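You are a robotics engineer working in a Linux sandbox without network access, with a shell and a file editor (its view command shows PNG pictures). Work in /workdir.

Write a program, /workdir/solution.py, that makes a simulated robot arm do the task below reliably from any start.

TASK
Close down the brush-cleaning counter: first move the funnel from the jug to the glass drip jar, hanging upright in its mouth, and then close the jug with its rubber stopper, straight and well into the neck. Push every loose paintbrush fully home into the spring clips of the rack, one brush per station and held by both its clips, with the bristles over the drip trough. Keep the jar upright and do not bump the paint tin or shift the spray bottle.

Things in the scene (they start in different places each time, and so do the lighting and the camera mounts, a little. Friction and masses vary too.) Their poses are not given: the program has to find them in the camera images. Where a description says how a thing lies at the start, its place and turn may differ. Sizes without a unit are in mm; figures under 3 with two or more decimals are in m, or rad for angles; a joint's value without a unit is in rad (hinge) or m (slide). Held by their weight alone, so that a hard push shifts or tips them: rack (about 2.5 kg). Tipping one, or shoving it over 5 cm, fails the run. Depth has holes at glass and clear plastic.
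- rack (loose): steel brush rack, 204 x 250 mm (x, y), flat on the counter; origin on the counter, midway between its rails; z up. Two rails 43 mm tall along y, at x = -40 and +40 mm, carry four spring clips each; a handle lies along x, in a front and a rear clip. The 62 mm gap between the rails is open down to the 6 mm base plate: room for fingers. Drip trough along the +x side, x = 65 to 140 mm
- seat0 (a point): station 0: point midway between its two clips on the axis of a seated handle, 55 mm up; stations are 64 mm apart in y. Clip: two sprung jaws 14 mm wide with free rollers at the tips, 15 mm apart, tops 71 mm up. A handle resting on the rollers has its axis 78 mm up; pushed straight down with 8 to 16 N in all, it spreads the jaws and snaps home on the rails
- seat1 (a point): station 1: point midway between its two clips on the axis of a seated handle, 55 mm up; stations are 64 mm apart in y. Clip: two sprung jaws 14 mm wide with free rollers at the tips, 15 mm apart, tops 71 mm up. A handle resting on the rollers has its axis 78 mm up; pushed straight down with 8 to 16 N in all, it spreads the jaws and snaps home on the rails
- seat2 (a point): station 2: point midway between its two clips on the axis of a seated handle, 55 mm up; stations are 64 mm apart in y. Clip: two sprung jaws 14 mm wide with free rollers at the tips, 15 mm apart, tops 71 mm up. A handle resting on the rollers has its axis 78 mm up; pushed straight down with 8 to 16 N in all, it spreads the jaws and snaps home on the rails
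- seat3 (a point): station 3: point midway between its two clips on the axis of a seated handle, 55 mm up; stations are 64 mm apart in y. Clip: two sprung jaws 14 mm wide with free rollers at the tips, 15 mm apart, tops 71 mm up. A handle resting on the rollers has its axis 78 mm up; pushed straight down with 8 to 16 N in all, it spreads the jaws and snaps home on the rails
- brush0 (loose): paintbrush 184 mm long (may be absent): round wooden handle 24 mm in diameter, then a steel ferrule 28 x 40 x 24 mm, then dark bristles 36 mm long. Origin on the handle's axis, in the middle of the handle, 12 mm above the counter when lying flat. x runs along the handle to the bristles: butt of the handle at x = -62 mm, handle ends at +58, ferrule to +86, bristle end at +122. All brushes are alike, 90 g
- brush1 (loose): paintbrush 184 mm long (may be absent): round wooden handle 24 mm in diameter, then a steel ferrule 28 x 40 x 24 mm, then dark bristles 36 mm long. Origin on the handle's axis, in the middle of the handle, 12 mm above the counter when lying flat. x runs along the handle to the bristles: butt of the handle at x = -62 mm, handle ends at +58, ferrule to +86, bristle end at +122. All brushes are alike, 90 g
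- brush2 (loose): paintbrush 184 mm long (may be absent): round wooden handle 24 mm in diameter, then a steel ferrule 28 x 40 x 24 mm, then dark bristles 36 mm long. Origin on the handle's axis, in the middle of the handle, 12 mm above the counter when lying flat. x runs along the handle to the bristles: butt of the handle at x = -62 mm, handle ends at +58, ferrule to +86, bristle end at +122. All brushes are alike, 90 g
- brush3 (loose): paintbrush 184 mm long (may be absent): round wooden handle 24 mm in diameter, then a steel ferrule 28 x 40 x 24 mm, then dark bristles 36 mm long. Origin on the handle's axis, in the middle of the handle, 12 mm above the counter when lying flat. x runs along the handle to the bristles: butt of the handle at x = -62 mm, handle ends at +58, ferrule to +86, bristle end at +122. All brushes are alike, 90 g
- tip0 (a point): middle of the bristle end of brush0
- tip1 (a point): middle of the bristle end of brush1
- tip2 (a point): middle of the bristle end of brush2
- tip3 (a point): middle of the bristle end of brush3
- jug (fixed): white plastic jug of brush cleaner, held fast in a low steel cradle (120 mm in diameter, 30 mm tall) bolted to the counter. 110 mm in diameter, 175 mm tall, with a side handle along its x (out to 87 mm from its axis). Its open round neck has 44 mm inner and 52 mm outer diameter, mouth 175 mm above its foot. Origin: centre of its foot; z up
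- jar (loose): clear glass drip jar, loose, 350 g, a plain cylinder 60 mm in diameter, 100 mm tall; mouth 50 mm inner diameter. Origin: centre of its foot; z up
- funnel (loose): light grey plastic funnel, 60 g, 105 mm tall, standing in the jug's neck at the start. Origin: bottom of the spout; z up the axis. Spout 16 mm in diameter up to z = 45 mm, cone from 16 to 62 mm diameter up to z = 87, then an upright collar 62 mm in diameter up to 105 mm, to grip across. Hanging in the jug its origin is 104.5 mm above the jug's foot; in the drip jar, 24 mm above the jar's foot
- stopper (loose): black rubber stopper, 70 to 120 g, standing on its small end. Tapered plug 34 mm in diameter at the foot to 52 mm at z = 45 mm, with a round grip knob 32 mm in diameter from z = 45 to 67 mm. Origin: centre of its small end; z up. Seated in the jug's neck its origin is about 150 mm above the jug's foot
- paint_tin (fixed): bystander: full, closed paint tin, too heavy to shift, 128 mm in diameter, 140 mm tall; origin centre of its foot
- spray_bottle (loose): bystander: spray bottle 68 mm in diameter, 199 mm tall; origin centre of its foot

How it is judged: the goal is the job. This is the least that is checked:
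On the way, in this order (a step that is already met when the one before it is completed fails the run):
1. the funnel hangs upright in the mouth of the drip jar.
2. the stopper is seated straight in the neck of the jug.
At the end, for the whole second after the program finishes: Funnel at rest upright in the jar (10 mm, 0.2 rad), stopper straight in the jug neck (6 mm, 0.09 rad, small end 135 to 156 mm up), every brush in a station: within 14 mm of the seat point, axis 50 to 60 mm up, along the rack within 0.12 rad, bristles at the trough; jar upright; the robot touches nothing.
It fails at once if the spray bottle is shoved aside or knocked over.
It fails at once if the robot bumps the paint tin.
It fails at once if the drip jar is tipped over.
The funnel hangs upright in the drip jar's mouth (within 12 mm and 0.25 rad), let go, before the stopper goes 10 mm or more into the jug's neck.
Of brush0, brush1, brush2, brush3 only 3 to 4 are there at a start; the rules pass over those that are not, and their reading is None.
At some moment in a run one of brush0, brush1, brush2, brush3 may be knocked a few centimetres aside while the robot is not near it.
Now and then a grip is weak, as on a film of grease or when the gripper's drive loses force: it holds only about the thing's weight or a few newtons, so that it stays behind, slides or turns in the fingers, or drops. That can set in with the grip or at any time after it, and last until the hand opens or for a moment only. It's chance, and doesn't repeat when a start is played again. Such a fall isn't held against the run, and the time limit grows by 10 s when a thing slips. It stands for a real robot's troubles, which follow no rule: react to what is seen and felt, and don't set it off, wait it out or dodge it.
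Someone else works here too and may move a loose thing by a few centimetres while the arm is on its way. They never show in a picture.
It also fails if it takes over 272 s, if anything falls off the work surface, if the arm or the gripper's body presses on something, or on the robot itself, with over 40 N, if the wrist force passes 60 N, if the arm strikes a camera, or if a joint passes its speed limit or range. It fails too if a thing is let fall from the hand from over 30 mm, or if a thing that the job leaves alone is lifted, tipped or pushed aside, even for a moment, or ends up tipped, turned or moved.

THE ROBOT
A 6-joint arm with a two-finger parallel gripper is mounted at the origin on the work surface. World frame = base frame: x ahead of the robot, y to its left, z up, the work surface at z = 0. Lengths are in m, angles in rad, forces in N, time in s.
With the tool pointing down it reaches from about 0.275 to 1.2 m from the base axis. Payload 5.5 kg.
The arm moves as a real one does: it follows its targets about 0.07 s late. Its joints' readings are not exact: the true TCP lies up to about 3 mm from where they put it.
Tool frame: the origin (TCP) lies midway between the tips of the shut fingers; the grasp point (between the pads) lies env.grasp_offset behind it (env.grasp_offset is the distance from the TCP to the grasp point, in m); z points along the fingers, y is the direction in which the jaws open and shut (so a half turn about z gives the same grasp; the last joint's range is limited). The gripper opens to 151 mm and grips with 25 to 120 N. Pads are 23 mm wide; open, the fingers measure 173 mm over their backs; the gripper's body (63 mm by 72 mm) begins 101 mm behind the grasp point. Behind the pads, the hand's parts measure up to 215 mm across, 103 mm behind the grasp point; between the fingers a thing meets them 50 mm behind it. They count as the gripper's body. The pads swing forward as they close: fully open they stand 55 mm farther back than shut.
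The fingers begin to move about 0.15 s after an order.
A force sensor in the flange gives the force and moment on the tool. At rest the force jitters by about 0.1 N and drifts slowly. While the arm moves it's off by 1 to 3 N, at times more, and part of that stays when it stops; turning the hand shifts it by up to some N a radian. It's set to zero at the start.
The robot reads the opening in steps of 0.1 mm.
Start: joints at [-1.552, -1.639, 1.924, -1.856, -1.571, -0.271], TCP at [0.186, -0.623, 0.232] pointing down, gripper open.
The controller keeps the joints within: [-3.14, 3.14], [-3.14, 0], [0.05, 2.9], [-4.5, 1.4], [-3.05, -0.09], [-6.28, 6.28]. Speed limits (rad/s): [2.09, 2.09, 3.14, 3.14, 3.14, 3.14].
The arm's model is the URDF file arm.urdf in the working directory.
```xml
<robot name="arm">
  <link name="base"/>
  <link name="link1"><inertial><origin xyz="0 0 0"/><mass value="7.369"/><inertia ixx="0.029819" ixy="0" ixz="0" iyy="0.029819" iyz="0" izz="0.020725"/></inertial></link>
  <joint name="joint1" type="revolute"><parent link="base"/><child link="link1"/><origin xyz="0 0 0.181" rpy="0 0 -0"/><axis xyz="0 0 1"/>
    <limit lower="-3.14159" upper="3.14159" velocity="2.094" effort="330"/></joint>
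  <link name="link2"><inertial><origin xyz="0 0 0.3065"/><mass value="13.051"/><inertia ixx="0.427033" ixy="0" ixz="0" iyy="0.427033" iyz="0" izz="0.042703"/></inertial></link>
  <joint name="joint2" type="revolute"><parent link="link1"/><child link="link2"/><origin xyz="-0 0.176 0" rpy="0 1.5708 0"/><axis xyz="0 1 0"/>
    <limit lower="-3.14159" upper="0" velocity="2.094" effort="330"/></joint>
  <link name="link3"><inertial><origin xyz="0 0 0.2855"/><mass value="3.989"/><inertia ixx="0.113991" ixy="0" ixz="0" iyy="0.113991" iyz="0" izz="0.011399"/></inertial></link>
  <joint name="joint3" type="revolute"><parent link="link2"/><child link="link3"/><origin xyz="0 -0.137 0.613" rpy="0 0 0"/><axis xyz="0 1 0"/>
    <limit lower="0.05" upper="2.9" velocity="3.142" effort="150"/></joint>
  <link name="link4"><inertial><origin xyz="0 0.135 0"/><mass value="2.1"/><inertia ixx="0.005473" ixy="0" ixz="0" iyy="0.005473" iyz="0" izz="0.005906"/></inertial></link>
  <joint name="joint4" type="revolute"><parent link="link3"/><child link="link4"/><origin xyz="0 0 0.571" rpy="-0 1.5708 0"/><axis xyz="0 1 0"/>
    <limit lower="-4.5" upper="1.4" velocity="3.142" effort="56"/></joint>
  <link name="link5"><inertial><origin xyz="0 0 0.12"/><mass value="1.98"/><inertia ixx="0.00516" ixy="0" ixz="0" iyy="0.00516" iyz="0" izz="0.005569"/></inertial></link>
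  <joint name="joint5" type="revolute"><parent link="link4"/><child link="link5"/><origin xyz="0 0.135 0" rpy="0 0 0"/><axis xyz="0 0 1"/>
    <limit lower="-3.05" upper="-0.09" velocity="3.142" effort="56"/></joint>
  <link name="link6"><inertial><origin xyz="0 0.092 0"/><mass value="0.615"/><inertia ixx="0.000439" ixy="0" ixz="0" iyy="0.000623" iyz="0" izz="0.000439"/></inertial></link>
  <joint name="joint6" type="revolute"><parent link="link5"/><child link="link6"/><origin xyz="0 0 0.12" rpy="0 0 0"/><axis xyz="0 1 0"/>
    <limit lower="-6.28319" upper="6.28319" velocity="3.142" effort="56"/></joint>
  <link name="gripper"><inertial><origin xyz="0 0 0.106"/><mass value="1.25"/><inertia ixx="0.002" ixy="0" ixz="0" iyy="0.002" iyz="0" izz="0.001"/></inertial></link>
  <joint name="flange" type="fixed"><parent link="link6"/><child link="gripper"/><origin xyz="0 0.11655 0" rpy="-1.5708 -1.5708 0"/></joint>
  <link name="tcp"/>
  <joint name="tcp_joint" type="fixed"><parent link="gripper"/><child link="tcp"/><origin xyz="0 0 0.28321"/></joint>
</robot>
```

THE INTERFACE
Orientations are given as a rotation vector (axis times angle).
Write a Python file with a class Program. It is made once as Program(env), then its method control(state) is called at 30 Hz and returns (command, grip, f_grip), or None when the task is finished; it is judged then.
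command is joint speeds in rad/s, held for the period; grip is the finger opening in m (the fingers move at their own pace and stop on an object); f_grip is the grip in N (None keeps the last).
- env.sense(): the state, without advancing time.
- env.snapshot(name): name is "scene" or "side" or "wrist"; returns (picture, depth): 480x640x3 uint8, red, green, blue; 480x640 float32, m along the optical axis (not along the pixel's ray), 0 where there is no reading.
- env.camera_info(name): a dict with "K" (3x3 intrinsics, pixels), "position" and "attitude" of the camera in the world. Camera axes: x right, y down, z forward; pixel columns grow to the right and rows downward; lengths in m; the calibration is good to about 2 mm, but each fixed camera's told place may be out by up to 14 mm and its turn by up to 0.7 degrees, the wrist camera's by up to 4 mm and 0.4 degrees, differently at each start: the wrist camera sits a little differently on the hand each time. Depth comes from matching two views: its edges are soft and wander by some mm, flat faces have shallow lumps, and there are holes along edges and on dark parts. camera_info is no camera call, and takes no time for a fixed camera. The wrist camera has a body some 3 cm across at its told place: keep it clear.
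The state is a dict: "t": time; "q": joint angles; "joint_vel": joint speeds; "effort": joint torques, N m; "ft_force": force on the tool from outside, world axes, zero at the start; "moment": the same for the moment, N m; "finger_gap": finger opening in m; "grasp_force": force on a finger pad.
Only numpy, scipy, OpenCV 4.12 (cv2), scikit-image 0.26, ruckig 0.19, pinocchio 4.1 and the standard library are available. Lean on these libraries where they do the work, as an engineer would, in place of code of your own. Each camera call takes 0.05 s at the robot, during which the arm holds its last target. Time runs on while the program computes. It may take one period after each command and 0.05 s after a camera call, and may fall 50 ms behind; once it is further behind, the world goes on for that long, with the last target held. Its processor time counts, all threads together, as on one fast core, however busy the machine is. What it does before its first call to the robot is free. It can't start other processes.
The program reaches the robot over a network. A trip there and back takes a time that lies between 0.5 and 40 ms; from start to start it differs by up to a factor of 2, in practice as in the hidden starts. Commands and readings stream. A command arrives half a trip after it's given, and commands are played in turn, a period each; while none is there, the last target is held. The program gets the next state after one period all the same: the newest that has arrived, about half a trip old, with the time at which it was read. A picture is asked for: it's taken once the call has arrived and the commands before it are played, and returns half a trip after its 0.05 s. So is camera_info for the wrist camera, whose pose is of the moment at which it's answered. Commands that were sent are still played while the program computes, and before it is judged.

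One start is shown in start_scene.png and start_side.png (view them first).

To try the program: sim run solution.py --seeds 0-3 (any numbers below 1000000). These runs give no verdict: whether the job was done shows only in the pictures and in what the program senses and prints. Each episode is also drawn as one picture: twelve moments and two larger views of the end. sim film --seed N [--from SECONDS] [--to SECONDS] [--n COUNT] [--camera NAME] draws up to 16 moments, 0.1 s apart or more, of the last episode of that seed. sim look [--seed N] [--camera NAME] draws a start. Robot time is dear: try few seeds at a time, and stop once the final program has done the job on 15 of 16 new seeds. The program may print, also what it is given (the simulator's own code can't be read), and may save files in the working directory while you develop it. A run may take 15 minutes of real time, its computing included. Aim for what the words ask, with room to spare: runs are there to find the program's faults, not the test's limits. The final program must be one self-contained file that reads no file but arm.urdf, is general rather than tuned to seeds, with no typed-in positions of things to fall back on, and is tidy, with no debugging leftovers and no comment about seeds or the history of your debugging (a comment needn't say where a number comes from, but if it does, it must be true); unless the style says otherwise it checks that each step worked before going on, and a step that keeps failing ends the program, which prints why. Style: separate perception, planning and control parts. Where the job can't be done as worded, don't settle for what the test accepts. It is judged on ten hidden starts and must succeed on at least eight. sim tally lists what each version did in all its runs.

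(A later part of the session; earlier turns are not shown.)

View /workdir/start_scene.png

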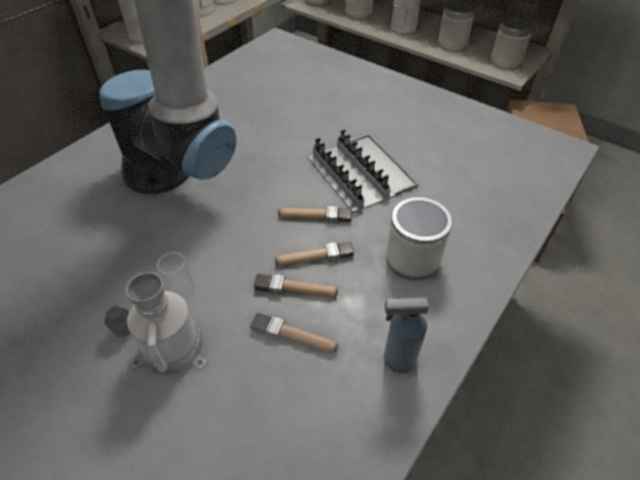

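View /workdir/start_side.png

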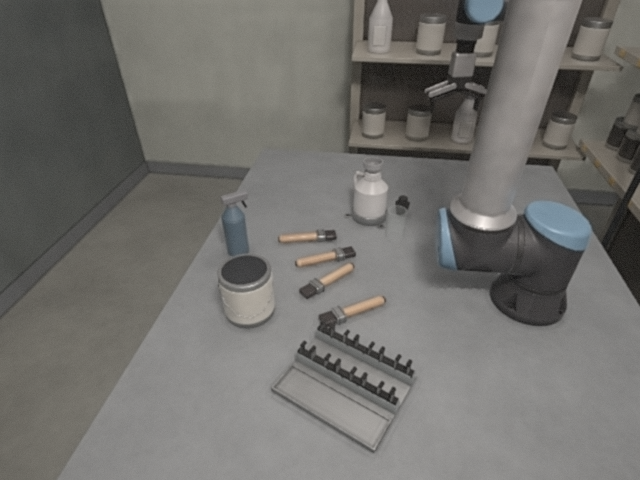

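```bash
cd /workdir; cat > src/a_geometry.py <<'E'
"""Close down the brush-cleaning counter: funnel into the jar, stopper into the jug, brushes into the rack.

The parts, in order: geometry (shapes of the things and of the hand), perception (pictures to poses),
planning (grasps, placements, routes), control (trajectories, force, fingers) and the job that ties them
together. Motions are generators that yield one command per control period. Units are m, rad, N and s.
"""
from dataclasses import dataclass
from itertools import product

import cv2
import numpy as np
import pinocchio as pin
from ruckig import InputParameter, Ruckig, Trajectory
from scipy.optimize import least_squares
from scipy.sparse.csgraph import connected_components
from scipy.spatial import cKDTree

cv2.setNumThreads(1)

PERIOD = 1 / 30
X, Y, Z = np.eye(3)


class Failed(Exception):
    """A step cannot be done; the message says why."""


# ======================================================================================================
# Geometry
# ======================================================================================================

def unit(v):
    return v / np.linalg.norm(v)


def angle(a, b):
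    return np.arctan2(np.linalg.norm(np.cross(a, b)), a @ b)


def frame(position, yaw=0.0):
    return pin.SE3(pin.exp3(yaw * Z), np.array(position, float))


def frame_along(position, axis):
    """A pose whose z is the given axis."""
    return pin.SE3(pin.Quaternion.FromTwoVectors(Z, axis).matrix(), np.array(position, float))


def turn(rotation_vector):
    return pin.SE3(pin.exp3(rotation_vector), np.zeros(3))


def shifted(pose, offset):
    return pin.SE3(pose.rotation, pose.translation + offset)


def axis_of(pose):
    return pose.rotation[:, 2].copy()


def length_of(pose):
    return pose.rotation[:, 0].copy()


def heading(pose):
    return np.arctan2(pose.rotation[1, 0], pose.rotation[0, 0])


def separation(a, b):
    return np.linalg.norm(a.translation - b.translation)


def local(pose, points):
    return (points - pose.translation) @ pose.rotation


def world(pose, points):
    return points @ pose.rotation.T + pose.translation


def radial(points, centre):
    return np.linalg.norm(points[..., :2] - centre[:2], axis=-1)


def thin(points, cell):
    """Indices of one point per cubic cell."""
    keys = np.floor(points / cell).astype(np.int64) @ np.array([1, 1 << 20, 1 << 40])
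    return np.unique(keys, return_index=True)[1]


class Turned:
    """A surface of revolution about z, from its (radius, height) outline in mm."""

    def __init__(self, *outline):
        outline = np.array(outline) / 1000
        self.start, self.step = outline[:-1], np.diff(outline, axis=0)
        self.radius, self.height = outline.max(axis=0)
        rings = np.vstack([np.linspace(a, a + d, 2 + int(np.linalg.norm(d) / .008))
                           for a, d in zip(self.start, self.step)])
        self.surface = np.array([(r * np.cos(a), r * np.sin(a), z) for r, z in rings
                                 for a in np.linspace(0, 2 * np.pi, 1 + int(r / .0013), endpoint=False)])

    def distance(self, points):
        r = np.hypot(points[:, :1], points[:, 1:2]) - self.start[:, 0]
        z = points[:, 2:] - self.start[:, 1]
        dr, dz = self.step.T
        along = np.clip((r * dr + z * dz) / (dr * dr + dz * dz), 0, 1)
        return np.sqrt(((r - along * dr) ** 2 + (z - along * dz) ** 2).min(axis=1))


class Boxes:
    """A union of boxes, each given as (x0, x1, y0, y1, z0, z1) in mm."""

    def __init__(self, *boxes):
        bounds = np.array(boxes).reshape(-1, 3, 2) / 1000
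        self.centre, self.half = bounds.mean(axis=2), np.abs(bounds[..., 1] - bounds[..., 0]) / 2
        self.surface = np.array([corner for box in bounds for corner in product(*box)])

    def distance(self, points):
        """Signed: negative inside."""
        x, y, z = (np.abs(points[:, i:i + 1] - self.centre[:, i]) - self.half[:, i] for i in range(3))
        outside = np.sqrt(np.maximum(x, 0) ** 2 + np.maximum(y, 0) ** 2 + np.maximum(z, 0) ** 2)
        return (outside + np.minimum(np.maximum(np.maximum(x, y), z), 0)).min(axis=1)


FUNNEL = Turned((7, 0), (7, 45), (30, 87), (30, 105))
STOPPER = Turned((0, 0), (17, 0), (26, 45), (15.5, 45), (15.5, 67), (0, 67))
JUG = Turned((54, 0), (54, 110), (52, 121), (28, 145), (27, 175), (22, 175))
TIN = Turned((62, 0), (62, 140), (0, 140))
SPRAY = Turned((34, 0), (34, 125), (31, 137), (16, 162), (13, 199), (0, 199))
JAR = Turned((30, 0), (30, 100), (25, 100))
BRUSH = Boxes((-62, 58, -12, 12, -12, 12), (58, 122, -20, 20, -12, 12))
HANDLE_RADIUS, BUTT, FERRULE, TIP = .012, -.062, .058, .122

STATIONS = np.array([-.096, -.032, .032, .096])
SEAT_HEIGHT, ROLLER_HEIGHT = .055, .078
RACK = Boxes((-64, 65, -125, 125, 0, 6), (65, 140, -125, 125, 0, 3),
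             *[(x - 9, x + 9, -125, 125, 0, 43) for x in (-40, 40)],
             *[(x - 7, x + 7, y + side * 8, y + side * 16, 43, 71)
               for x, y, side in product((-40, 40), STATIONS * 1000, (-1, 1))])
FUNNEL_IN_JAR, STOPPER_IN_JUG = .024, .150

FINGER_LINK, PAD_HALF_WIDTH, FULLY_OPEN = .080, .0115, .151


def setback(gap):
    """How far behind the TCP the finger tips stand at this opening."""
    return FINGER_LINK - np.sqrt(FINGER_LINK ** 2 - (gap / 2) ** 2)


def hand_shape(gap):
    """The hand in the tool frame: pads, knuckles, links, body, and the camera with its bracket."""
    y, z = 500 * gap, -1000 * setback(gap)
    finger = [(12, y, y + 11, z - 45, z), (15, y - 2, y + 19, z - 62, z - 42), (21, y, y + 37, z - 91, z - 59)]
    return Boxes(*[(-x, x, side * y0, side * y1, z0, z1) for x, y0, y1, z0, z1 in finger for side in (-1, 1)],
                 (-21, 21, -y - 28, y + 28, -160, z - 68), (-32, 32, -42, 42, -283, -119),
                 (30, 120, -45, 15, -255, -203))


E
cat > src/b_perception.py <<'E'
# ======================================================================================================
# Perception
# ======================================================================================================

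class View:
    """One colour and depth picture as points in the world, levelled on the counter.

    `seen` holds all clean points, the robot's own left out; `points` those that stand above the counter,
    and `wood` tells which of them have the colour of a brush handle.
    """

    def __init__(self, picture, depth, intrinsics, camera, on_robot):
        self.depth, self.intrinsics = depth, intrinsics
        rows, columns = np.indices(depth.shape, np.float32)
        self.rays = np.dstack([(columns - intrinsics[0, 2]) / intrinsics[0, 0],
                               (rows - intrinsics[1, 2]) / intrinsics[1, 1], np.ones_like(depth)])
        cloud = self.rays * depth[..., None]
        self.camera = self._levelled(camera, cloud[::5, ::5][depth[::5, ::5] > 0])
        cloud = world(self.camera, cloud)

        square = np.ones((3, 3), np.uint8)
        jump = cv2.dilate(depth, square) - cv2.erode(np.where(depth > 0, depth, np.float32(9)), square)
        clean = (depth > 0) & (jump < .035 * depth) & (cloud[..., 2] > -.015) & self._in_reach(cloud)
        coarse = (depth[::2, ::2] > 0) & (cloud[::2, ::2, 2] > .006)
        coarse[coarse] = on_robot(cloud[::2, ::2][coarse])
        robot = cv2.resize(coarse.astype(np.uint8), depth.shape[::-1], interpolation=cv2.INTER_NEAREST)
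        clean &= cv2.dilate(robot, np.ones((5, 5), np.uint8)) == 0

        self.seen = cloud[clean]
        raised = clean & (cloud[..., 2] > .008)
        self.points = cloud[raised]
        red, green, blue = picture[raised].astype(float).T
        self.wood = (red - blue > .085 * (red + green + blue) + 4) & (red > 1.07 * green) & (green > blue)

    @staticmethod
    def _in_reach(points):
        reach = radial(points, np.zeros(2))
        return (reach > .15) & (reach < 1.1) & (points[..., 2] < .5)

    def _levelled(self, camera, sample):
        """The camera pose, tilted and raised so that the counter comes out at z = 0."""
        points = world(camera, sample)
        points = points[self._in_reach(points) & (np.abs(points[:, 2]) < .04)]
        if len(points) < 500:
            return camera
        terms = np.c_[points[:, :2] - camera.translation[:2], np.ones(len(points))]
        plane = np.array([0, 0, np.median(points[:, 2])])
        for _ in range(8):
            error = np.abs(points[:, 2] - terms @ plane)
            flat = error < 2.5 * np.median(error)
            plane = np.linalg.lstsq(terms[flat], points[flat, 2], rcond=None)[0]
        tilt = pin.exp3(np.array([-plane[1], plane[0], 0]))
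        return pin.SE3(tilt @ camera.rotation, camera.translation - plane[2] * Z)

    def depth_behind(self, points):
        """How far the measured surface lies behind each point; NaN where nothing was measured."""
        inside = local(self.camera, points)
        pixel = np.rint((inside / inside[:, 2:]) @ self.intrinsics.T).astype(int)
        shown = (inside[:, 2] > 0) & (pixel[:, :2] >= 0).all(1) & (pixel[:, :2] < self.depth.shape[::-1]).all(1)
        measured = np.zeros(len(points))
        measured[shown] = self.depth[pixel[shown, 1], pixel[shown, 0]]
        return np.where(measured > 0, measured - inside[:, 2], np.nan)


SLIDE, SHIFT, PLANAR, AXIS_FREE = [0, 1], [0, 1, 2], [0, 1, 5], [0, 1, 2, 3, 4]


def fit(distance, points, pose, free, pivot=None, scales=(.005, .0015), most=500):
    """Move a pose until the points lie on its shape.

    `free` lists which of (x, y, z, roll, pitch, yaw) may change, in the frame `pivot` (default: the pose).
    """
    pivot = pose if pivot is None else pivot
    points = points[::1 + len(points) // most]
    size = np.array([1, 1, 1, 20, 20, 20])[free]

    def moved(values):
        change = np.zeros(6)
        change[free] = values * size
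        return pivot * pin.SE3(pin.exp3(change[3:]), change[:3]) * pivot.actInv(pose)

    values = np.zeros(len(free))
    for scale in scales:
        values = least_squares(lambda v: distance(local(moved(v), points)), values, loss="cauchy",
                               f_scale=scale, x_scale=.01, ftol=1e-4, max_nfev=25).x
    return moved(values)


def clusters(points, link, least):
    """Groups of points that hang together, as cells of 3 mm; groups of fewer than `least` are left out."""
    if len(points) < least:
        return []
    points = points[thin(points, .003)]
    tree = cKDTree(points)
    labels = connected_components(tree.sparse_distance_matrix(tree, link), directed=False)[1]
    return [points[labels == label] for label in np.flatnonzero(np.bincount(labels) >= least)]


def find_standing(views, shape):
    """A tall round thing that stands on the counter, or None: the place where most points suit its outline."""
    best_score, best = 20, None
    for view in views:
        points = view.points[(view.points[:, 2] > .04) & (view.points[:, 2] < .25)]
        points = points[thin(points, .008)]
        places = points[points[:, 2] > .12] * [1, 1, 0]
        for place in places[thin(places, .008)]:
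            near = points[radial(points, place) < shape.radius + .02] - place
            suits = shape.distance(near) < .006
            if 2 * suits.sum() - len(near) > best_score:
                best_score, best = 2 * suits.sum() - len(near), (view, frame(place))
    return best and refit_standing(best[0], shape, best[1])


def refit_standing(view, shape, pose):
    """A known standing thing as this view shows it, or None."""
    near = view.points[(radial(view.points, pose.translation) < shape.radius + .03)
                       & (view.points[:, 2] > .04) & (view.points[:, 2] < shape.height + .002)]
    return fit(shape.distance, near, pose, SLIDE, most=1500) if len(near) > 100 else None


def find_jar(view):
    """The glass jar, or None, from the hole that it leaves in the depth picture."""
    holes = cv2.morphologyEx((view.depth == 0).astype(np.uint8), cv2.MORPH_OPEN,
                             cv2.getStructuringElement(cv2.MORPH_ELLIPSE, (9, 9)))
    eye = view.camera.translation

    def tracks(pixels):
        """Where the pixels' rays cross the levels of the jar's foot and rim."""
        rays = view.rays[pixels[:, 1], pixels[:, 0]] @ view.camera.rotation.T
        slope = rays[:, :2] / np.minimum(rays[:, 2:], -.05)
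        return eye[:2] - slope * eye[2], eye[:2] + slope * (JAR.height - eye[2])

    def miss(centre, foot, rim):
        """By how much each ray misses the jar."""
        run = rim - foot
        along = np.clip(((centre - foot) * run).sum(1) / ((run * run).sum(1) + 1e-12), 0, 1)
        return np.linalg.norm(foot + along[:, None] * run - centre, axis=1) - JAR.radius

    best_score, best = .45, None
    for contour in cv2.findContours(holes, cv2.RETR_EXTERNAL, cv2.CHAIN_APPROX_NONE)[0]:
        foot, rim = tracks(contour[:, 0])
        middle = (foot + rim).mean(axis=0) / 2
        if len(contour) < 40 or not .2 < np.linalg.norm(middle) < 1.1:
            continue
        grid = middle + np.array(list(product(np.arange(-.04, .041, .004), repeat=2)))
        start = max(grid, key=lambda c: np.clip(1 - np.abs(miss(c, foot[::4], rim[::4])) / .004, -.3, 1).sum())
        centre = least_squares(miss, start, args=(foot, rim), loss="cauchy", f_scale=.0007).x
        pixel_size = np.linalg.norm(np.r_[centre, 0] - eye) / view.intrinsics[0, 0]
        pose = frame([*centre, 0])
        on_outline = np.abs(miss(centre, foot, rim)) < .001 + 1.5 * pixel_size
        behind = view.depth_behind(world(pose, JAR.surface * [.85, .85, 1]))
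        score = min(1, on_outline.sum() * pixel_size / .2) - 2 * np.mean(behind > .01)
        if score > best_score:
            best_score, best = score, pose
    return best


def find_rack(views, prior=None):
    """The rack, or None: its relief is matched to a height map, then fitted to the points.

    Without a prior the trough may come out on the wrong side; see face_trough.
    """
    cell, reach = .004, .17
    points = np.vstack([view.seen for view in views])
    if prior is None:
        raised = points[(points[:, 2] > .03) & (points[:, 2] < .08), :2]
        low, high = raised.min(axis=0) - reach, raised.max(axis=0) + reach
        yaws = np.arange(0, np.pi, .06)
    else:
        low, high = prior.translation[:2] - reach - .08, prior.translation[:2] + reach + .08
        yaws = heading(prior) + np.arange(-.6, .61, .04)
    points = points[((points[:, :2] > low) & (points[:, :2] < high)).all(axis=1)]
    relief = np.full(((high - low) / cell).astype(int) + 1, -1, np.float32)
    np.maximum.at(relief, tuple(((points[:, :2] - low) / cell).astype(int).T), points[:, 2].astype(np.float32))
    known = ((relief > -1) & (relief < .08)).astype(np.float32)
    if prior is None:
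        known[cv2.dilate((relief > .12).astype(np.uint8), np.ones((9, 9), np.uint8)) > 0] = 0

    ticks = np.arange(-reach, reach, cell) + cell / 2
    grid = np.dstack(np.meshgrid(ticks, ticks, indexing="ij"))
    over = (np.abs(grid[:, :, None] - RACK.centre[:, :2]) <= RACK.half[:, :2] + cell / 4).all(axis=3)
    model = (over * (RACK.centre + RACK.half)[:, 2]).max(axis=2).astype(np.float32)
    best_gain, pose = .15, None
    for yaw in yaws:
        spin = cv2.getRotationMatrix2D(((len(ticks) - 1) / 2,) * 2, float(np.degrees(yaw)), 1)
        template = cv2.warpAffine(model, spin, model.shape)
        gain = (2 * cv2.matchTemplate(relief * known, template, cv2.TM_CCORR)
                - cv2.matchTemplate(known, template ** 2, cv2.TM_CCORR))
        if gain.max() > best_gain:
            place = low + reach + cell * np.array(np.unravel_index(gain.argmax(), gain.shape))
            best_gain, pose = gain.max(), frame([*place, 0], yaw)
    if pose is None:
        return None
    points = np.vstack([view.points[~view.wood] for view in views])
    inside = local(pose, points)
    points = points[(np.abs(inside[:, :2]) < [.056, .14]).all(axis=1) & (inside[:, 2] > .015) & (inside[:, 2] < .075)]
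    if len(points) < 150:
        return None
    jaws, rails = points[points[:, 2] > .05], points[points[:, 2] <= .05]
    return fit(RACK.distance, np.vstack([jaws, rails[::3]]), pose, PLANAR, scales=(.003, .0015), most=1500)


def face_trough(view, rack):
    """The rack's pose with its x towards the trough, whose low outer wall tells the two sides apart."""
    tree = cKDTree(view.points[view.points[:, 2] < .02, :2])
    wall = np.linspace([.138, -.12, 0], [.138, .12, 0], 40)
    return max((rack, rack * turn(np.pi * Z)),
               key=lambda pose: np.mean(tree.query(world(pose, wall)[:, :2])[0] < .005))


def handle_distance(points):
    return np.hypot(points[:, 1], points[:, 2]) - HANDLE_RADIUS


def brush_frame(position, direction):
    """A brush's pose with its x along the direction and its y level."""
    x = unit(direction)
    y = unit(np.cross(Z, x) + 1e-9 * Y)
    return pin.SE3(np.c_[x, y, np.cross(x, y)], np.array(position, float))


def find_brushes(view):
    """The poses of all brushes that the view shows, found by their wooden handles."""
    wood, others = view.points[view.wood], view.points[~view.wood]
    wood = wood[thin(wood, .003)]
    random, brushes = np.random.default_rng(0), []
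    for _ in range(6):
        if len(wood) < 30:
            break
        a, b = wood[random.integers(len(wood), size=(2, 300))]
        span = np.linalg.norm(b - a, axis=1)
        usable = (span > .025) & (span < .12)
        if not usable.any():
            break
        offsets = wood[None] - (a + b)[usable, None] / 2
        along = np.einsum("ijk,ik->ij", offsets, (b - a)[usable] / span[usable, None])
        votes = (np.abs(along) < .07) & ((offsets ** 2).sum(axis=2) - along ** 2 < .014 ** 2)
        member = votes[votes.sum(axis=1).argmax()]
        for _ in range(3):
            middle = wood[member].mean(axis=0)
            pose = brush_frame(middle, np.linalg.svd(wood[member] - middle, full_matrices=False)[2][0])
            inside = local(pose, wood)
            member = (handle_distance(inside) < .006) & (np.abs(inside[:, 0]) < .085)
        handle, wood = wood[member], wood[~member]
        if len(handle) >= 30 and np.ptp(inside[member, 0]) > .035:
            brushes.append(fit_brush(view, handle, others, pose))
    return brushes


def fit_brush(view, handle, others, pose):
    """A brush's pose from the points on its handle; the head is looked for among the other points."""
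    pose = shifted(pose, .009 * unit(pose.translation - view.camera.translation))
    pose = fit(handle_distance, handle, pose, [1, 2, 4, 5], scales=(.002,))
    ends = np.percentile(local(pose, handle)[:, 0], [.5, 99.5])
    tips = [pose.act(end * X) for end in ends]
    options = [brush_frame(tip - FERRULE * way, way) for tip, way in zip(tips, (-length_of(pose), length_of(pose)))]

    def head_cells(option):
        inside = local(option, others) - [(FERRULE + TIP) / 2, 0, 0]
        return len(thin(inside[(np.abs(inside) < [.032, .02, .016]).all(axis=1)] * [1, 1, 0], .008))

    cells = [head_cells(option) for option in options]
    if max(cells) >= 20:
        return options[np.argmax(cells)]
    butt, far = sorted(tips, key=lambda tip: np.linalg.norm(tip - view.camera.translation))
    return brush_frame(butt - BUTT * unit(far - butt), far - butt)


def agreement(view, shape, pose, points):
    """The share of the points that lie on the shape, less the share of the shape that the camera sees through."""
    return (np.mean(shape.distance(local(pose, points)) < .0025)
            - np.mean(view.depth_behind(world(pose, shape.surface)) > .012))


def fit_turned(view, shape, points, prior):
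    """(agreement, pose) of a round thing that these points belong to; it is tried first as in the prior."""
    centre = shape.surface.mean(axis=0)
    ways = [unit(np.array(way)) for way in product((-1, 0, 1), repeat=3) if sum(map(abs, way)) in (1, 2)]
    starts = [prior] + [frame_along(points.mean(axis=0) - .01 * Z - centre[2] * way, way)
                        for way in [axis_of(prior)] + ways]
    best = -1, prior
    for start in starts:
        pose = fit(shape.distance, points, start, AXIS_FREE, start * frame(centre), most=250)
        best = max(best, (agreement(view, shape, pose, points), pose), key=lambda result: result[0])
        if best[0] > .8:
            break
    return best[0], fit(shape.distance, points, best[1], AXIS_FREE, scales=(.0015,), most=1200)


class Counter:
    """What is known of the things on the counter."""

    def __init__(self, views):
        self.jug, self.tin, self.spray = (find_standing(views, shape) for shape in (JUG, TIN, SPRAY))
        self.jar = next((jar for jar in map(find_jar, views) if jar is not None), None)
        self.rack = find_rack(views)
        for name in ("jug", "tin", "spray", "jar", "rack"):
            if getattr(self, name) is None:
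                raise Failed(f"the fixed cameras do not show the {name}")
        self.jug_handle = np.empty((0, 3))

    def correct_jug(self, jug, view):
        """Take the jug's exact place, and move all that the fixed cameras found along with it."""
        offset = jug.translation - self.jug.translation
        self.jug = jug
        self.tin, self.spray, self.jar, self.rack = (
            shifted(pose, offset) for pose in (self.tin, self.spray, self.jar, self.rack))
        near = view.points[(radial(view.points, jug.translation) < .09) & (view.points[:, 2] > .08)
                           & (view.points[:, 2] < .16)]
        self.jug_handle = near[thin(near, .008)]

    def off_fixtures(self, points, margin):
        """Which points belong to none of the jug, the tin, the spray bottle and the rack."""
        height, from_jug = points[:, 2], radial(points, self.jug.translation)
        jug = (height < JUG.height + margin) & (from_jug > .021) & (from_jug < .061 + margin)
        jug |= (height > .06) & (height < .16) & (from_jug > .021) & (from_jug < .088 + margin)
        tin = (height < TIN.height + margin) & (radial(points, self.tin.translation) < TIN.radius + .01 + margin)
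        spray = radial(points, self.spray.translation) < np.where(height > .1, .06, .04) + margin
        loose = ~(jug | tin | (spray & (height < SPRAY.height + margin)))
        loose[loose] = RACK.distance(local(self.rack, points[loose])) > margin
        return loose

    def find_turned(self, view, shape, prior):
        """The funnel or the stopper in a wrist view, however it lies, or None."""
        points = view.points[radial(view.points, prior.translation) < .2]
        points = points[self.off_fixtures(points, .004)]
        for brush in find_brushes(view):
            points = points[BRUSH.distance(local(brush, points)) > .005]
        groups = [group for group in clusters(points, .015, 60)
                  if group[:, 2].max() > .03 and .03 < np.linalg.norm(np.ptp(group, axis=0)) < .2]
        for group in sorted(groups, key=lambda g: radial(g.mean(axis=0), prior.translation)):
            score, pose = fit_turned(view, shape, group, prior)
            if score > .6:
                return pose
        return None

    def lumps(self, view):
        """Places where a fixed camera shows something thicker than a brush that is no fixture."""
        points = view.points[(view.points[:, 2] > .032) & (view.points[:, 2] < .23) & ~view.wood]
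        return [group.mean(axis=0) for group in clusters(points[self.off_fixtures(points, .012)], .015, 15)]

    def station_of(self, brush):
        """The station that a brush lies in or on, bristles to the trough, or None."""
        inside = self.rack.actInv(brush)
        station = int(np.abs(STATIONS - inside.translation[1]).argmin())
        offset = np.abs(inside.translation - [0, STATIONS[station], .065])
        lined_up = abs(heading(inside)) < .1 and abs(inside.rotation[2, 0]) < .4
        return station if lined_up and (offset < [.012, .006, .02]).all() else None

    def is_seated(self, brush):
        at_clips = world(brush, np.outer([-.04, .04], X))[:, 2]
        return self.station_of(brush) is not None and np.abs(at_clips - SEAT_HEIGHT).max() < .005


def find_held(view, shape, tool, gap, prior):
    """The pose of the thing between the fingers, or None. The pads let it slide and turn about the tool's y."""
    grip = tool * frame([0, 0, -setback(gap) - .01])
    if shape is BRUSH:
        return next((brush for brush in find_brushes(view) if BRUSH.distance(local(brush, grip.translation[None]))[0] < .012), None)
    points = view.points[np.linalg.norm(view.points - grip.translation, axis=1) < shape.height + .01]
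    groups = [group for group in clusters(points, .012, 30)
              if np.linalg.norm(group - grip.translation, axis=1).min() < .04]
    if not groups:
        return None
    points = np.vstack(groups)
    slid = fit(shape.distance, points, prior, SHIFT)
    turned = fit(shape.distance, points, slid, SHIFT + [4], grip)
    score = agreement(view, shape, turned, points)
    if score > .6:
        return slid if angle(axis_of(slid), axis_of(turned)) < .05 else turned
    score, pose = fit_turned(view, shape, points, prior)
    return pose if score > .5 else None


E
cat > t_perc.py <<'E'
import pickle,glob,time
exec(open('src/a_geometry.py').read()+open('src/b_perception.py').read())
np.set_printoptions(precision=4,suppress=True,linewidth=170)
m=pin.buildModelFromUrdf('arm.urdf');da=m.createData()
def mk(p):
    n,(c,z),i,st=p
    pin.framesForwardKinematics(m,da,st['q']);T=da.oMf[m.getFrameId('tcp')].copy()
    h=hand_shape(st['finger_gap'])
    def rob(P):
        k=(radial(P,np.zeros(2))<.31)&(P[:,2]>.08)|(radial(P,np.zeros(2))<.15)
        return k|(h.distance(local(T,P))<(.004 if n=='wrist' else .03))
    return View(c,z,i['K'],pin.SE3(pin.exp3(i['attitude']),i['position']),rob)
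def S(p): return None if p is None else np.r_[p.translation,heading(p),p.rotation[2,0]].round(4).tolist()
for f in sorted(glob.glob('data/s_*'))+sorted(glob.glob('data/c_*')):
    pics,log=pickle.load(open(f,'rb'));print(f)
    t=time.time();vs=[mk(p) for p in pics[:2]];t1=time.time();C=Counter(vs);print(t1-t,time.time()-t1)
    for n in ("jug", "tin", "spray", "jar", "rack"):print(n,S(getattr(C,n)))
    for v in vs: print(' jar',S(find_jar(v)),'jug',S(refit_standing(v,JUG,C.jug)),'\n lumps',C.lumps(v),'\n',[S(b) for b in find_brushes(v)])
    for p in pics[2:10]:
        t=time.time();v=mk(p);t1=time.time();r=find_rack([v],C.rack);t2=time.time()
        print('  W jar',S(find_jar(v)),'rack',S(r),S(r and face_trough(v,r)),'jug',S(refit_standing(v,JUG,C.jug)),'t %.2f %.2f'%(t1-t,t2-t1));print('     ',[S(b) for b in find_brushes(v)])
        if 'c_' in f:
            for sh,pr in [(FUNNEL,shifted(C.jug,.1045*Z)),(STOPPER,frame([.36,-.35,0]))]:
                t=time.time();r=C.find_turned(v,sh,pr);print('      turned',r and (r.translation,axis_of(r)),time.time()-t)
E
python t_perc.py
```

```text
data/s_1799222051052.pkl
0.11619424819946289 0.7141690254211426
jug [0.6293, -0.2783, 0.0, 0.0, 0.0]
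tin [0.7444, 0.0702, 0.0, 0.0, 0.0]
spray [0.7795, -0.0812, 0.0, 0.0, 0.0]
jar [0.4346, -0.4641, 0.0, 0.0, 0.0]
rack [0.5517, 0.304, 0.0, 1.2877, 0.0]
 jar [0.4346, -0.4641, 0.0, 0.0, 0.0] jug [0.6294, -0.2783, 0.0, 0.0, 0.0] 
 lumps [array([ 0.3692, -0.3568,  0.0545]), array([-0.938 ,  0.2912,  0.0899]), array([-0.7059,  0.4974,  0.091 ]), array([-0.6659,  0.8291,  0.038 ]), array([ 0.6245, -0.2734,  0.1865])] 
 [[0.6177, -0.0675, 0.0126, 2.5208, -0.0081], [0.4359, 0.0238, 0.01, 0.7939, 0.0119], [0.4654, -0.1543, 0.0099, 1.5685, 0.0188], [0.5949, 0.133, 0.0116, -1.3286, 0.0172]]
 jar [0.4317, -0.4642, 0.0, 0.0, 0.0] jug [0.627, -0.273, 0.0, 0.0, 0.0] 
 lumps [array([ 0.3655, -0.34  ,  0.0497]), array([ 0.6265, -0.2725,  0.1919])] 
 [[0.5997, 0.1333, 0.01, -1.3271, -0.0139], [0.4381, 0.0245, 0.0112, 0.7677, 0.0128], [0.6178, -0.063, 0.0093, 2.5081, 0.0052], [0.4675, -0.1496, 0.0112, 1.5266, 0.052]]
  W jar [0.4325, -0.4541, 0.0, 0.0, 0.0] rack None None jug None t 0.03 0.05
      []
  W jar [0.4288, -0.4532, 0.0, 0.0, 0.0] rack None None jug [0.6233, -0.2687, 0.0, 0.0, 0.0] t 0.03 0.06
      [[0.4342, 0.0349, 0.012, 0.7589, 0.003], [0.4608, -0.1441, 0.0115, 1.5512, 0.0088], [0.6114, -0.0566, 0.0119, 2.5194, 0.0064]]
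  W jar None rack [0.5468, 0.3108, 0.0, 1.288, 0.0] [0.5468, 0.3108, 0.0, -1.8536, 0.0] jug [0.6237, -0.269, 0.0, 0.0, 0.0] t 0.03 0.08
      [[0.5935, 0.1358, 0.0117, -1.3378, 0.0107], [0.4338, 0.0335, 0.0117, 0.7515, 0.0096], [0.4597, -0.1455, 0.0116, 1.5457, -0.0014], [0.6114, -0.0583, 0.0121, 2.5082, -0.0083]]
  W jar None rack [0.5473, 0.3098, 0.0, 1.2906, 0.0] [0.5473, 0.3098, 0.0, 1.2906, 0.0] jug None t 0.03 0.08
      [[0.4348, 0.032, 0.0117, 0.7603, 0.0111], [0.5953, 0.1302, 0.0121, -1.312, 0.0052]]
  W jar None rack [0.5466, 0.3085, 0.0, 1.2809, 0.0] [0.5466, 0.3085, 0.0, 1.2809, 0.0] jug None t 0.03 0.08
      [[0.435, 0.0323, 0.012, 0.7791, 0.0019]]
  W jar None rack [0.5454, 0.3032, 0.0, 1.2899, 0.0] [0.5454, 0.3032, 0.0, 1.2899, 0.0] jug None t 0.03 0.09
      [[0.5933, 0.1281, 0.0118, -1.3247, 0.0172], [0.3817, -0.0199, 0.0049, -2.4184, -0.1981]]
  W jar None rack [0.5461, 0.3029, 0.0, 1.2892, 0.0] [0.5461, 0.3029, 0.0, 1.2892, 0.0] jug None t 0.03 0.08
      [[0.5933, 0.1262, 0.0117, -1.3303, 0.0126]]
  W jar None rack [0.5456, 0.3031, 0.0, 1.2895, 0.0] [0.5456, 0.3031, 0.0, 1.2895, 0.0] jug None t 0.03 0.09
      [[0.5934, 0.1274, 0.0117, -1.322, 0.0104], [0.3791, -0.0224, 0.0091, -2.4048, -0.0977]]
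data/s_1799222051386.pkl
0.0733954906463623 0.6177403926849365
jug [0.5296, -0.4206, 0.0, 0.0, 0.0]
tin [0.7856, 0.0468, 0.0, 0.0, 0.0]
spray [0.8224, -0.1374, 0.0, 0.0, 0.0]
jar [0.5153, -0.1656, 0.0, 0.0, 0.0]
rack [0.442, 0.3026, 0.0, 1.0791, 0.0]
 jar [0.5153, -0.1656, 0.0, 0.0, 0.0] jug [0.5296, -0.4207, 0.0, 0.0, 0.0] 
 lumps [array([ 0.3608, -0.443 ,  0.0531]), array([-0.9337,  0.2216,  0.077 ]), array([0.4163, 0.2455, 0.0424]), array([-0.7211,  0.4884,  0.0549]), array([ 0.7737, -0.0417,  0.0715]), array([ 0.5233, -0.4195,  0.1844])] 
 [[0.5992, 0.0181, 0.0108, 1.5451, 0.011], [0.3796, -0.2081, 0.0115, -0.2953, 0.0202], [0.5279, 0.0085, 0.0104, 1.5522, -0.0217], [0.4393, -0.0199, 0.0105, -1.8491, 0.0005]]
 jar [0.5324, -0.1631, 0.0, 0.0, 0.0] jug [0.5481, -0.412, 0.0, 0.0, 0.0] 
 lumps [array([ 0.3677, -0.4292,  0.0502]), array([ 0.5213, -0.411 ,  0.1452]), array([ 0.5456, -0.4104,  0.1933])] 
 [[0.4534, -0.011, 0.0111, -1.894, 0.0074], [0.6116, 0.0242, 0.0099, 1.506, 0.0333], [0.3904, -0.196, 0.0068, -0.3211, 0.0453], [0.5411, 0.0148, 0.0097, 1.6448, 0.021]]
  W jar [0.5231, -0.1591, 0.0, 0.0, 0.0] rack None None jug [0.5317, -0.416, 0.0, 0.0, 0.0] t 0.03 0.05
      [[0.338, -0.1887, 0.0125, 2.8284, 0.0405], [0.4825, -0.0379, 0.0123, 0.2053, 0.0147]]
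  W jar [0.5157, -0.1661, 0.0, 0.0, 0.0] rack None None jug [0.5276, -0.4188, 0.0, 0.0, 0.0] t 0.05 0.05
      [[0.5253, 0.0128, 0.012, 1.6013, 0.0057], [0.4384, -0.0183, 0.0117, -1.8905, 0.0005], [0.3773, -0.2046, 0.0115, -0.2845, 0.002], [0.5976, 0.0248, 0.012, 1.5414, -0.0004]]
  W jar [0.5142, -0.1643, 0.0, 0.0, 0.0] rack [0.4299, 0.2998, 0.0, 1.0778, 0.0] [0.4299, 0.2998, 0.0, 1.0778, 0.0] jug None t 0.04 0.07
      [[0.5244, 0.0118, 0.0115, 1.6054, 0.0081], [0.5958, 0.0213, 0.0119, 1.5272, 0.0022], [0.3751, -0.2056, 0.0114, -0.2878, 0.0062], [0.4367, -0.0201, 0.0115, -1.9166, 0.009]]
  W jar None rack [0.4279, 0.2975, 0.0, 1.0841, 0.0] [0.4279, 0.2975, 0.0, 1.0841, 0.0] jug None t 0.03 0.07
      [[0.5228, 0.0108, 0.0117, 1.5964, 0.004], [0.4362, -0.0202, 0.0116, -1.9017, 0.0145], [0.5954, 0.0205, 0.0122, 1.5389, 0.007]]
  W jar None rack [0.4286, 0.297, 0.0, 1.0774, 0.0] [0.4286, 0.297, 0.0, 1.0774, 0.0] jug None t 0.03 0.07
      [[0.4767, 0.0343, 0.0115, -2.7712, -0.0245]]
  W jar None rack [0.4323, 0.2936, 0.0, 1.0798, 0.0] [0.4323, 0.2936, 0.0, 1.0798, 0.0] jug None t 0.03 0.08
      []
  W jar None rack [0.4317, 0.2941, 0.0, 1.081, 0.0] [0.4317, 0.2941, 0.0, 1.081, 0.0] jug None t 0.03 0.08
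      []
  W jar None rack [0.4316, 0.294, 0.0, 1.0791, 0.0] [0.4316, 0.294, 0.0, 1.0791, 0.0] jug None t 0.03 0.08
      []
data/s_1799222051895.pkl
0.060559749603271484 0.6403605937957764
jug [0.5542, -0.4333, 0.0, 0.0, 0.0]
tin [0.7242, 0.1631, 0.0, 0.0, 0.0]
spray [0.7902, -0.0976, 0.0, 0.0, 0.0]
jar [0.3123, -0.3068, 0.0, 0.0, 0.0]
rack [0.4643, 0.4212, 0.0, 1.1898, 0.0]
 jar [0.3123, -0.3068, 0.0, 0.0, 0.0] jug [0.5542, -0.4333, 0.0, 0.0, 0.0] 
 lumps [array([ 0.4309, -0.4577,  0.0532]), array([-0.9467,  0.2311,  0.0773]), array([-0.718 ,  0.4957,  0.0683]), array([ 0.5494, -0.4309,  0.1853])] 
 [[0.6257, -0.1129, 0.0114, -1.4799, -0.0002], [0.5114, 0.022, 0.0107, 1.0948, 0.0226], [0.5566, 0.2249, 0.0098, -2.6843, -0.0097]]
 jar [0.3165, -0.3058, 0.0, 0.0, 0.0] jug [0.5568, -0.4268, 0.0, 0.0, 0.0] 
 lumps [array([ 0.4256, -0.4384,  0.0478]), array([ 0.551 , -0.4224,  0.1965])] 
 [[0.563, 0.2321, 0.0115, -2.7361, 0.0172], [0.5141, 0.0228, 0.0131, 1.067, 0.0418], [0.6268, -0.0965, 0.0124, -1.4347, -0.0192]]
  W jar None rack None None jug [0.5566, -0.4338, 0.0, 0.0, 0.0] t 0.03 0.05
      []
  W jar [0.3031, -0.2875, 0.0, 0.0, 0.0] rack None None jug [0.5554, -0.4334, 0.0, 0.0, 0.0] t 0.03 0.05
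      [[0.5164, 0.0231, 0.0118, 1.1342, 0.0062]]
  W jar [0.3021, -0.2894, 0.0, 0.0, 0.0] rack [0.4637, 0.4128, 0.0, 1.1981, 0.0] [0.4637, 0.4128, 0.0, 1.1981, 0.0] jug None t 0.03 0.07
      [[0.6296, -0.1177, 0.0119, -1.4913, 0.0023], [0.5575, 0.2198, 0.0118, -2.7321, 0.0058], [0.5139, 0.0187, 0.0117, 1.1313, 0.0027]]
  W jar None rack [0.4628, 0.4121, 0.0, 1.2012, 0.0] [0.4628, 0.4121, 0.0, 1.2012, 0.0] jug None t 0.03 0.07
      [[0.5136, 0.0169, 0.0117, 1.1346, 0.0037], [0.557, 0.2185, 0.0119, -2.7292, -0.0096]]
  W jar None rack [0.4632, 0.4115, 0.0, 1.1973, 0.0] [0.4632, 0.4115, 0.0, 1.1973, 0.0] jug None t 0.03 0.08
      [[0.5567, 0.2179, 0.0123, -2.7361, -0.0032], [0.5142, 0.017, 0.0116, 1.1299, -0.0002]]
  W jar None rack [0.4634, 0.4103, 0.0, 1.2016, 0.0] [0.4634, 0.4103, 0.0, 1.2016, 0.0] jug None t 0.04 0.08
      [[0.5578, 0.2187, 0.0119, -2.7343, 0.0062]]
  W jar None rack [0.4632, 0.4104, 0.0, 1.1989, 0.0] [0.4632, 0.4104, 0.0, 1.1989, 0.0] jug None t 0.04 0.08
      [[0.5575, 0.2185, 0.0119, -2.7424, 0.0071]]
  W jar None rack [0.463, 0.4104, 0.0, 1.2003, 0.0] [0.463, 0.4104, 0.0, 1.2003, 0.0] jug None t 0.03 0.08
      [[0.5525, 0.2168, 0.0121, -2.7368, 0.0102]]
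data/c_1799222299852.pkl
0.057662248611450195 0.6969420909881592
jug [0.6293, -0.2783, 0.0, 0.0, 0.0]
tin [0.7444, 0.0702, 0.0, 0.0, 0.0]
spray [0.7795, -0.0812, 0.0, 0.0, 0.0]
jar [0.4346, -0.4641, 0.0, 0.0, 0.0]
rack [0.5517, 0.304, 0.0, 1.2877, 0.0]
 jar [0.4346, -0.4641, 0.0, 0.0, 0.0] jug [0.6294, -0.2783, 0.0, 0.0, 0.0] 
 lumps [array([ 0.3692, -0.3568,  0.0545]), array([-0.938 ,  0.2912,  0.0899]), array([-0.7059,  0.4974,  0.091 ]), array([-0.6659,  0.8291,  0.038 ]), array([ 0.6245, -0.2734,  0.1865])] 
 [[0.6177, -0.0675, 0.0126, 2.5208, -0.0081], [0.4359, 0.0238, 0.01, 0.7939, 0.0119], [0.4654, -0.1543, 0.0099, 1.5685, 0.0188], [0.5949, 0.133, 0.0116, -1.3286, 0.0172]]
 jar [0.4317, -0.4642, 0.0, 0.0, 0.0] jug [0.627, -0.273, 0.0, 0.0, 0.0] 
 lumps [array([ 0.3655, -0.34  ,  0.0497]), array([ 0.6265, -0.2725,  0.1919])] 
 [[0.5997, 0.1333, 0.01, -1.3271, -0.0139], [0.4381, 0.0245, 0.0112, 0.7677, 0.0128], [0.6178, -0.063, 0.0093, 2.5081, 0.0052], [0.4675, -0.1496, 0.0112, 1.5266, 0.052]]
  W jar [0.4325, -0.4541, 0.0, 0.0, 0.0] rack None None jug None t 0.03 0.05
      []
      turned None 0.0003762245178222656
      turned None 0.0010061264038085938
  W jar None rack None None jug None t 0.04 0.05
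      []
      turned None 0.00029277801513671875
      turned (array([ 0.359 , -0.3432,  0.0001]), array([-0.008 , -0.0156,  0.9998])) 0.04558610916137695
  W jar [0.4262, -0.456, 0.0, 0.0, 0.0] rack None None jug [0.6248, -0.2686, 0.0, 0.0, 0.0] t 0.03 0.06
      [[0.6112, -0.0569, 0.0117, 2.5229, 0.0031], [0.4594, -0.1405, 0.0117, 1.5245, 0.0058], [0.4331, 0.0341, 0.0121, 0.7794, 0.0023], [0.5938, 0.1365, 0.0119, -1.3617, 0.0058]]
      turned (array([ 0.6254, -0.269 ,  0.1071]), array([-0.0113,  0.0054,  0.9999])) 0.09441971778869629
      turned (array([ 0.3574, -0.3455, -0.0002]), array([0.0067, 0.011 , 0.9999])) 0.06368184089660645
  W jar [0.4309, -0.4612, 0.0, 0.0, 0.0] rack None None jug [0.6273, -0.2744, 0.0, 0.0, 0.0] t 0.03 0.05
      [[0.4631, -0.1496, 0.0117, 1.5613, -0.001], [0.6148, -0.0634, 0.0118, 2.5128, 0.0002], [0.4639, 0.0544, 0.0118, 0.768, -0.0037], [0.5968, 0.1318, 0.0102, -1.316, 0.0256]]
      turned (array([ 0.6267, -0.274 ,  0.1067]), array([ 0.0052, -0.0012,  1.    ])) 0.12171244621276855
      turned None 0.03447842597961426
  W jar None rack [0.5504, 0.3044, 0.0, 1.2938, 0.0] [0.5504, 0.3044, 0.0, -1.8478, 0.0] jug [0.628, -0.2747, 0.0, 0.0, 0.0] t 0.04 0.07
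      [[0.5966, 0.1308, 0.0118, -1.3202, 0.0145], [0.6103, -0.0616, 0.012, 2.5167, -0.0002]]
      turned (array([ 0.6056, -0.2607,  0.1095]), array([ 0.2399, -0.1493,  0.9593])) 0.04779648780822754
      turned None 0.024108409881591797
  W jar None rack None None jug [0.6294, -0.269, 0.0, 0.0, 0.0] t 0.03 0.05
      [[0.4656, -0.1414, 0.0115, 1.538, 0.0039], [0.5915, 0.1675, 0.0138, 1.8415, 0.0149]]
      turned (array([ 0.6218, -0.3027,  0.1129]), array([0.0753, 0.3539, 0.9322])) 0.32237696647644043
      turned (array([ 0.3633, -0.3461, -0.0002]), array([-0.0114, -0.0016,  0.9999])) 0.05257701873779297
  W jar [0.4326, -0.4547, 0.0, 0.0, 0.0] rack None None jug [0.6287, -0.2691, 0.0, 0.0, 0.0] t 0.04 0.05
      []
      turned None 0.0021169185638427734
      turned (array([ 0.3627, -0.3457, -0.0003]), array([-0.0027,  0.0037,  1.    ])) 0.03831148147583008
  W jar [0.4326, -0.4536, 0.0, 0.0, 0.0] rack None None jug [0.6301, -0.2692, 0.0, 0.0, 0.0] t 0.03 0.05
      []
      turned None 0.0004229545593261719
      turned None 0.0002779960632324219
```

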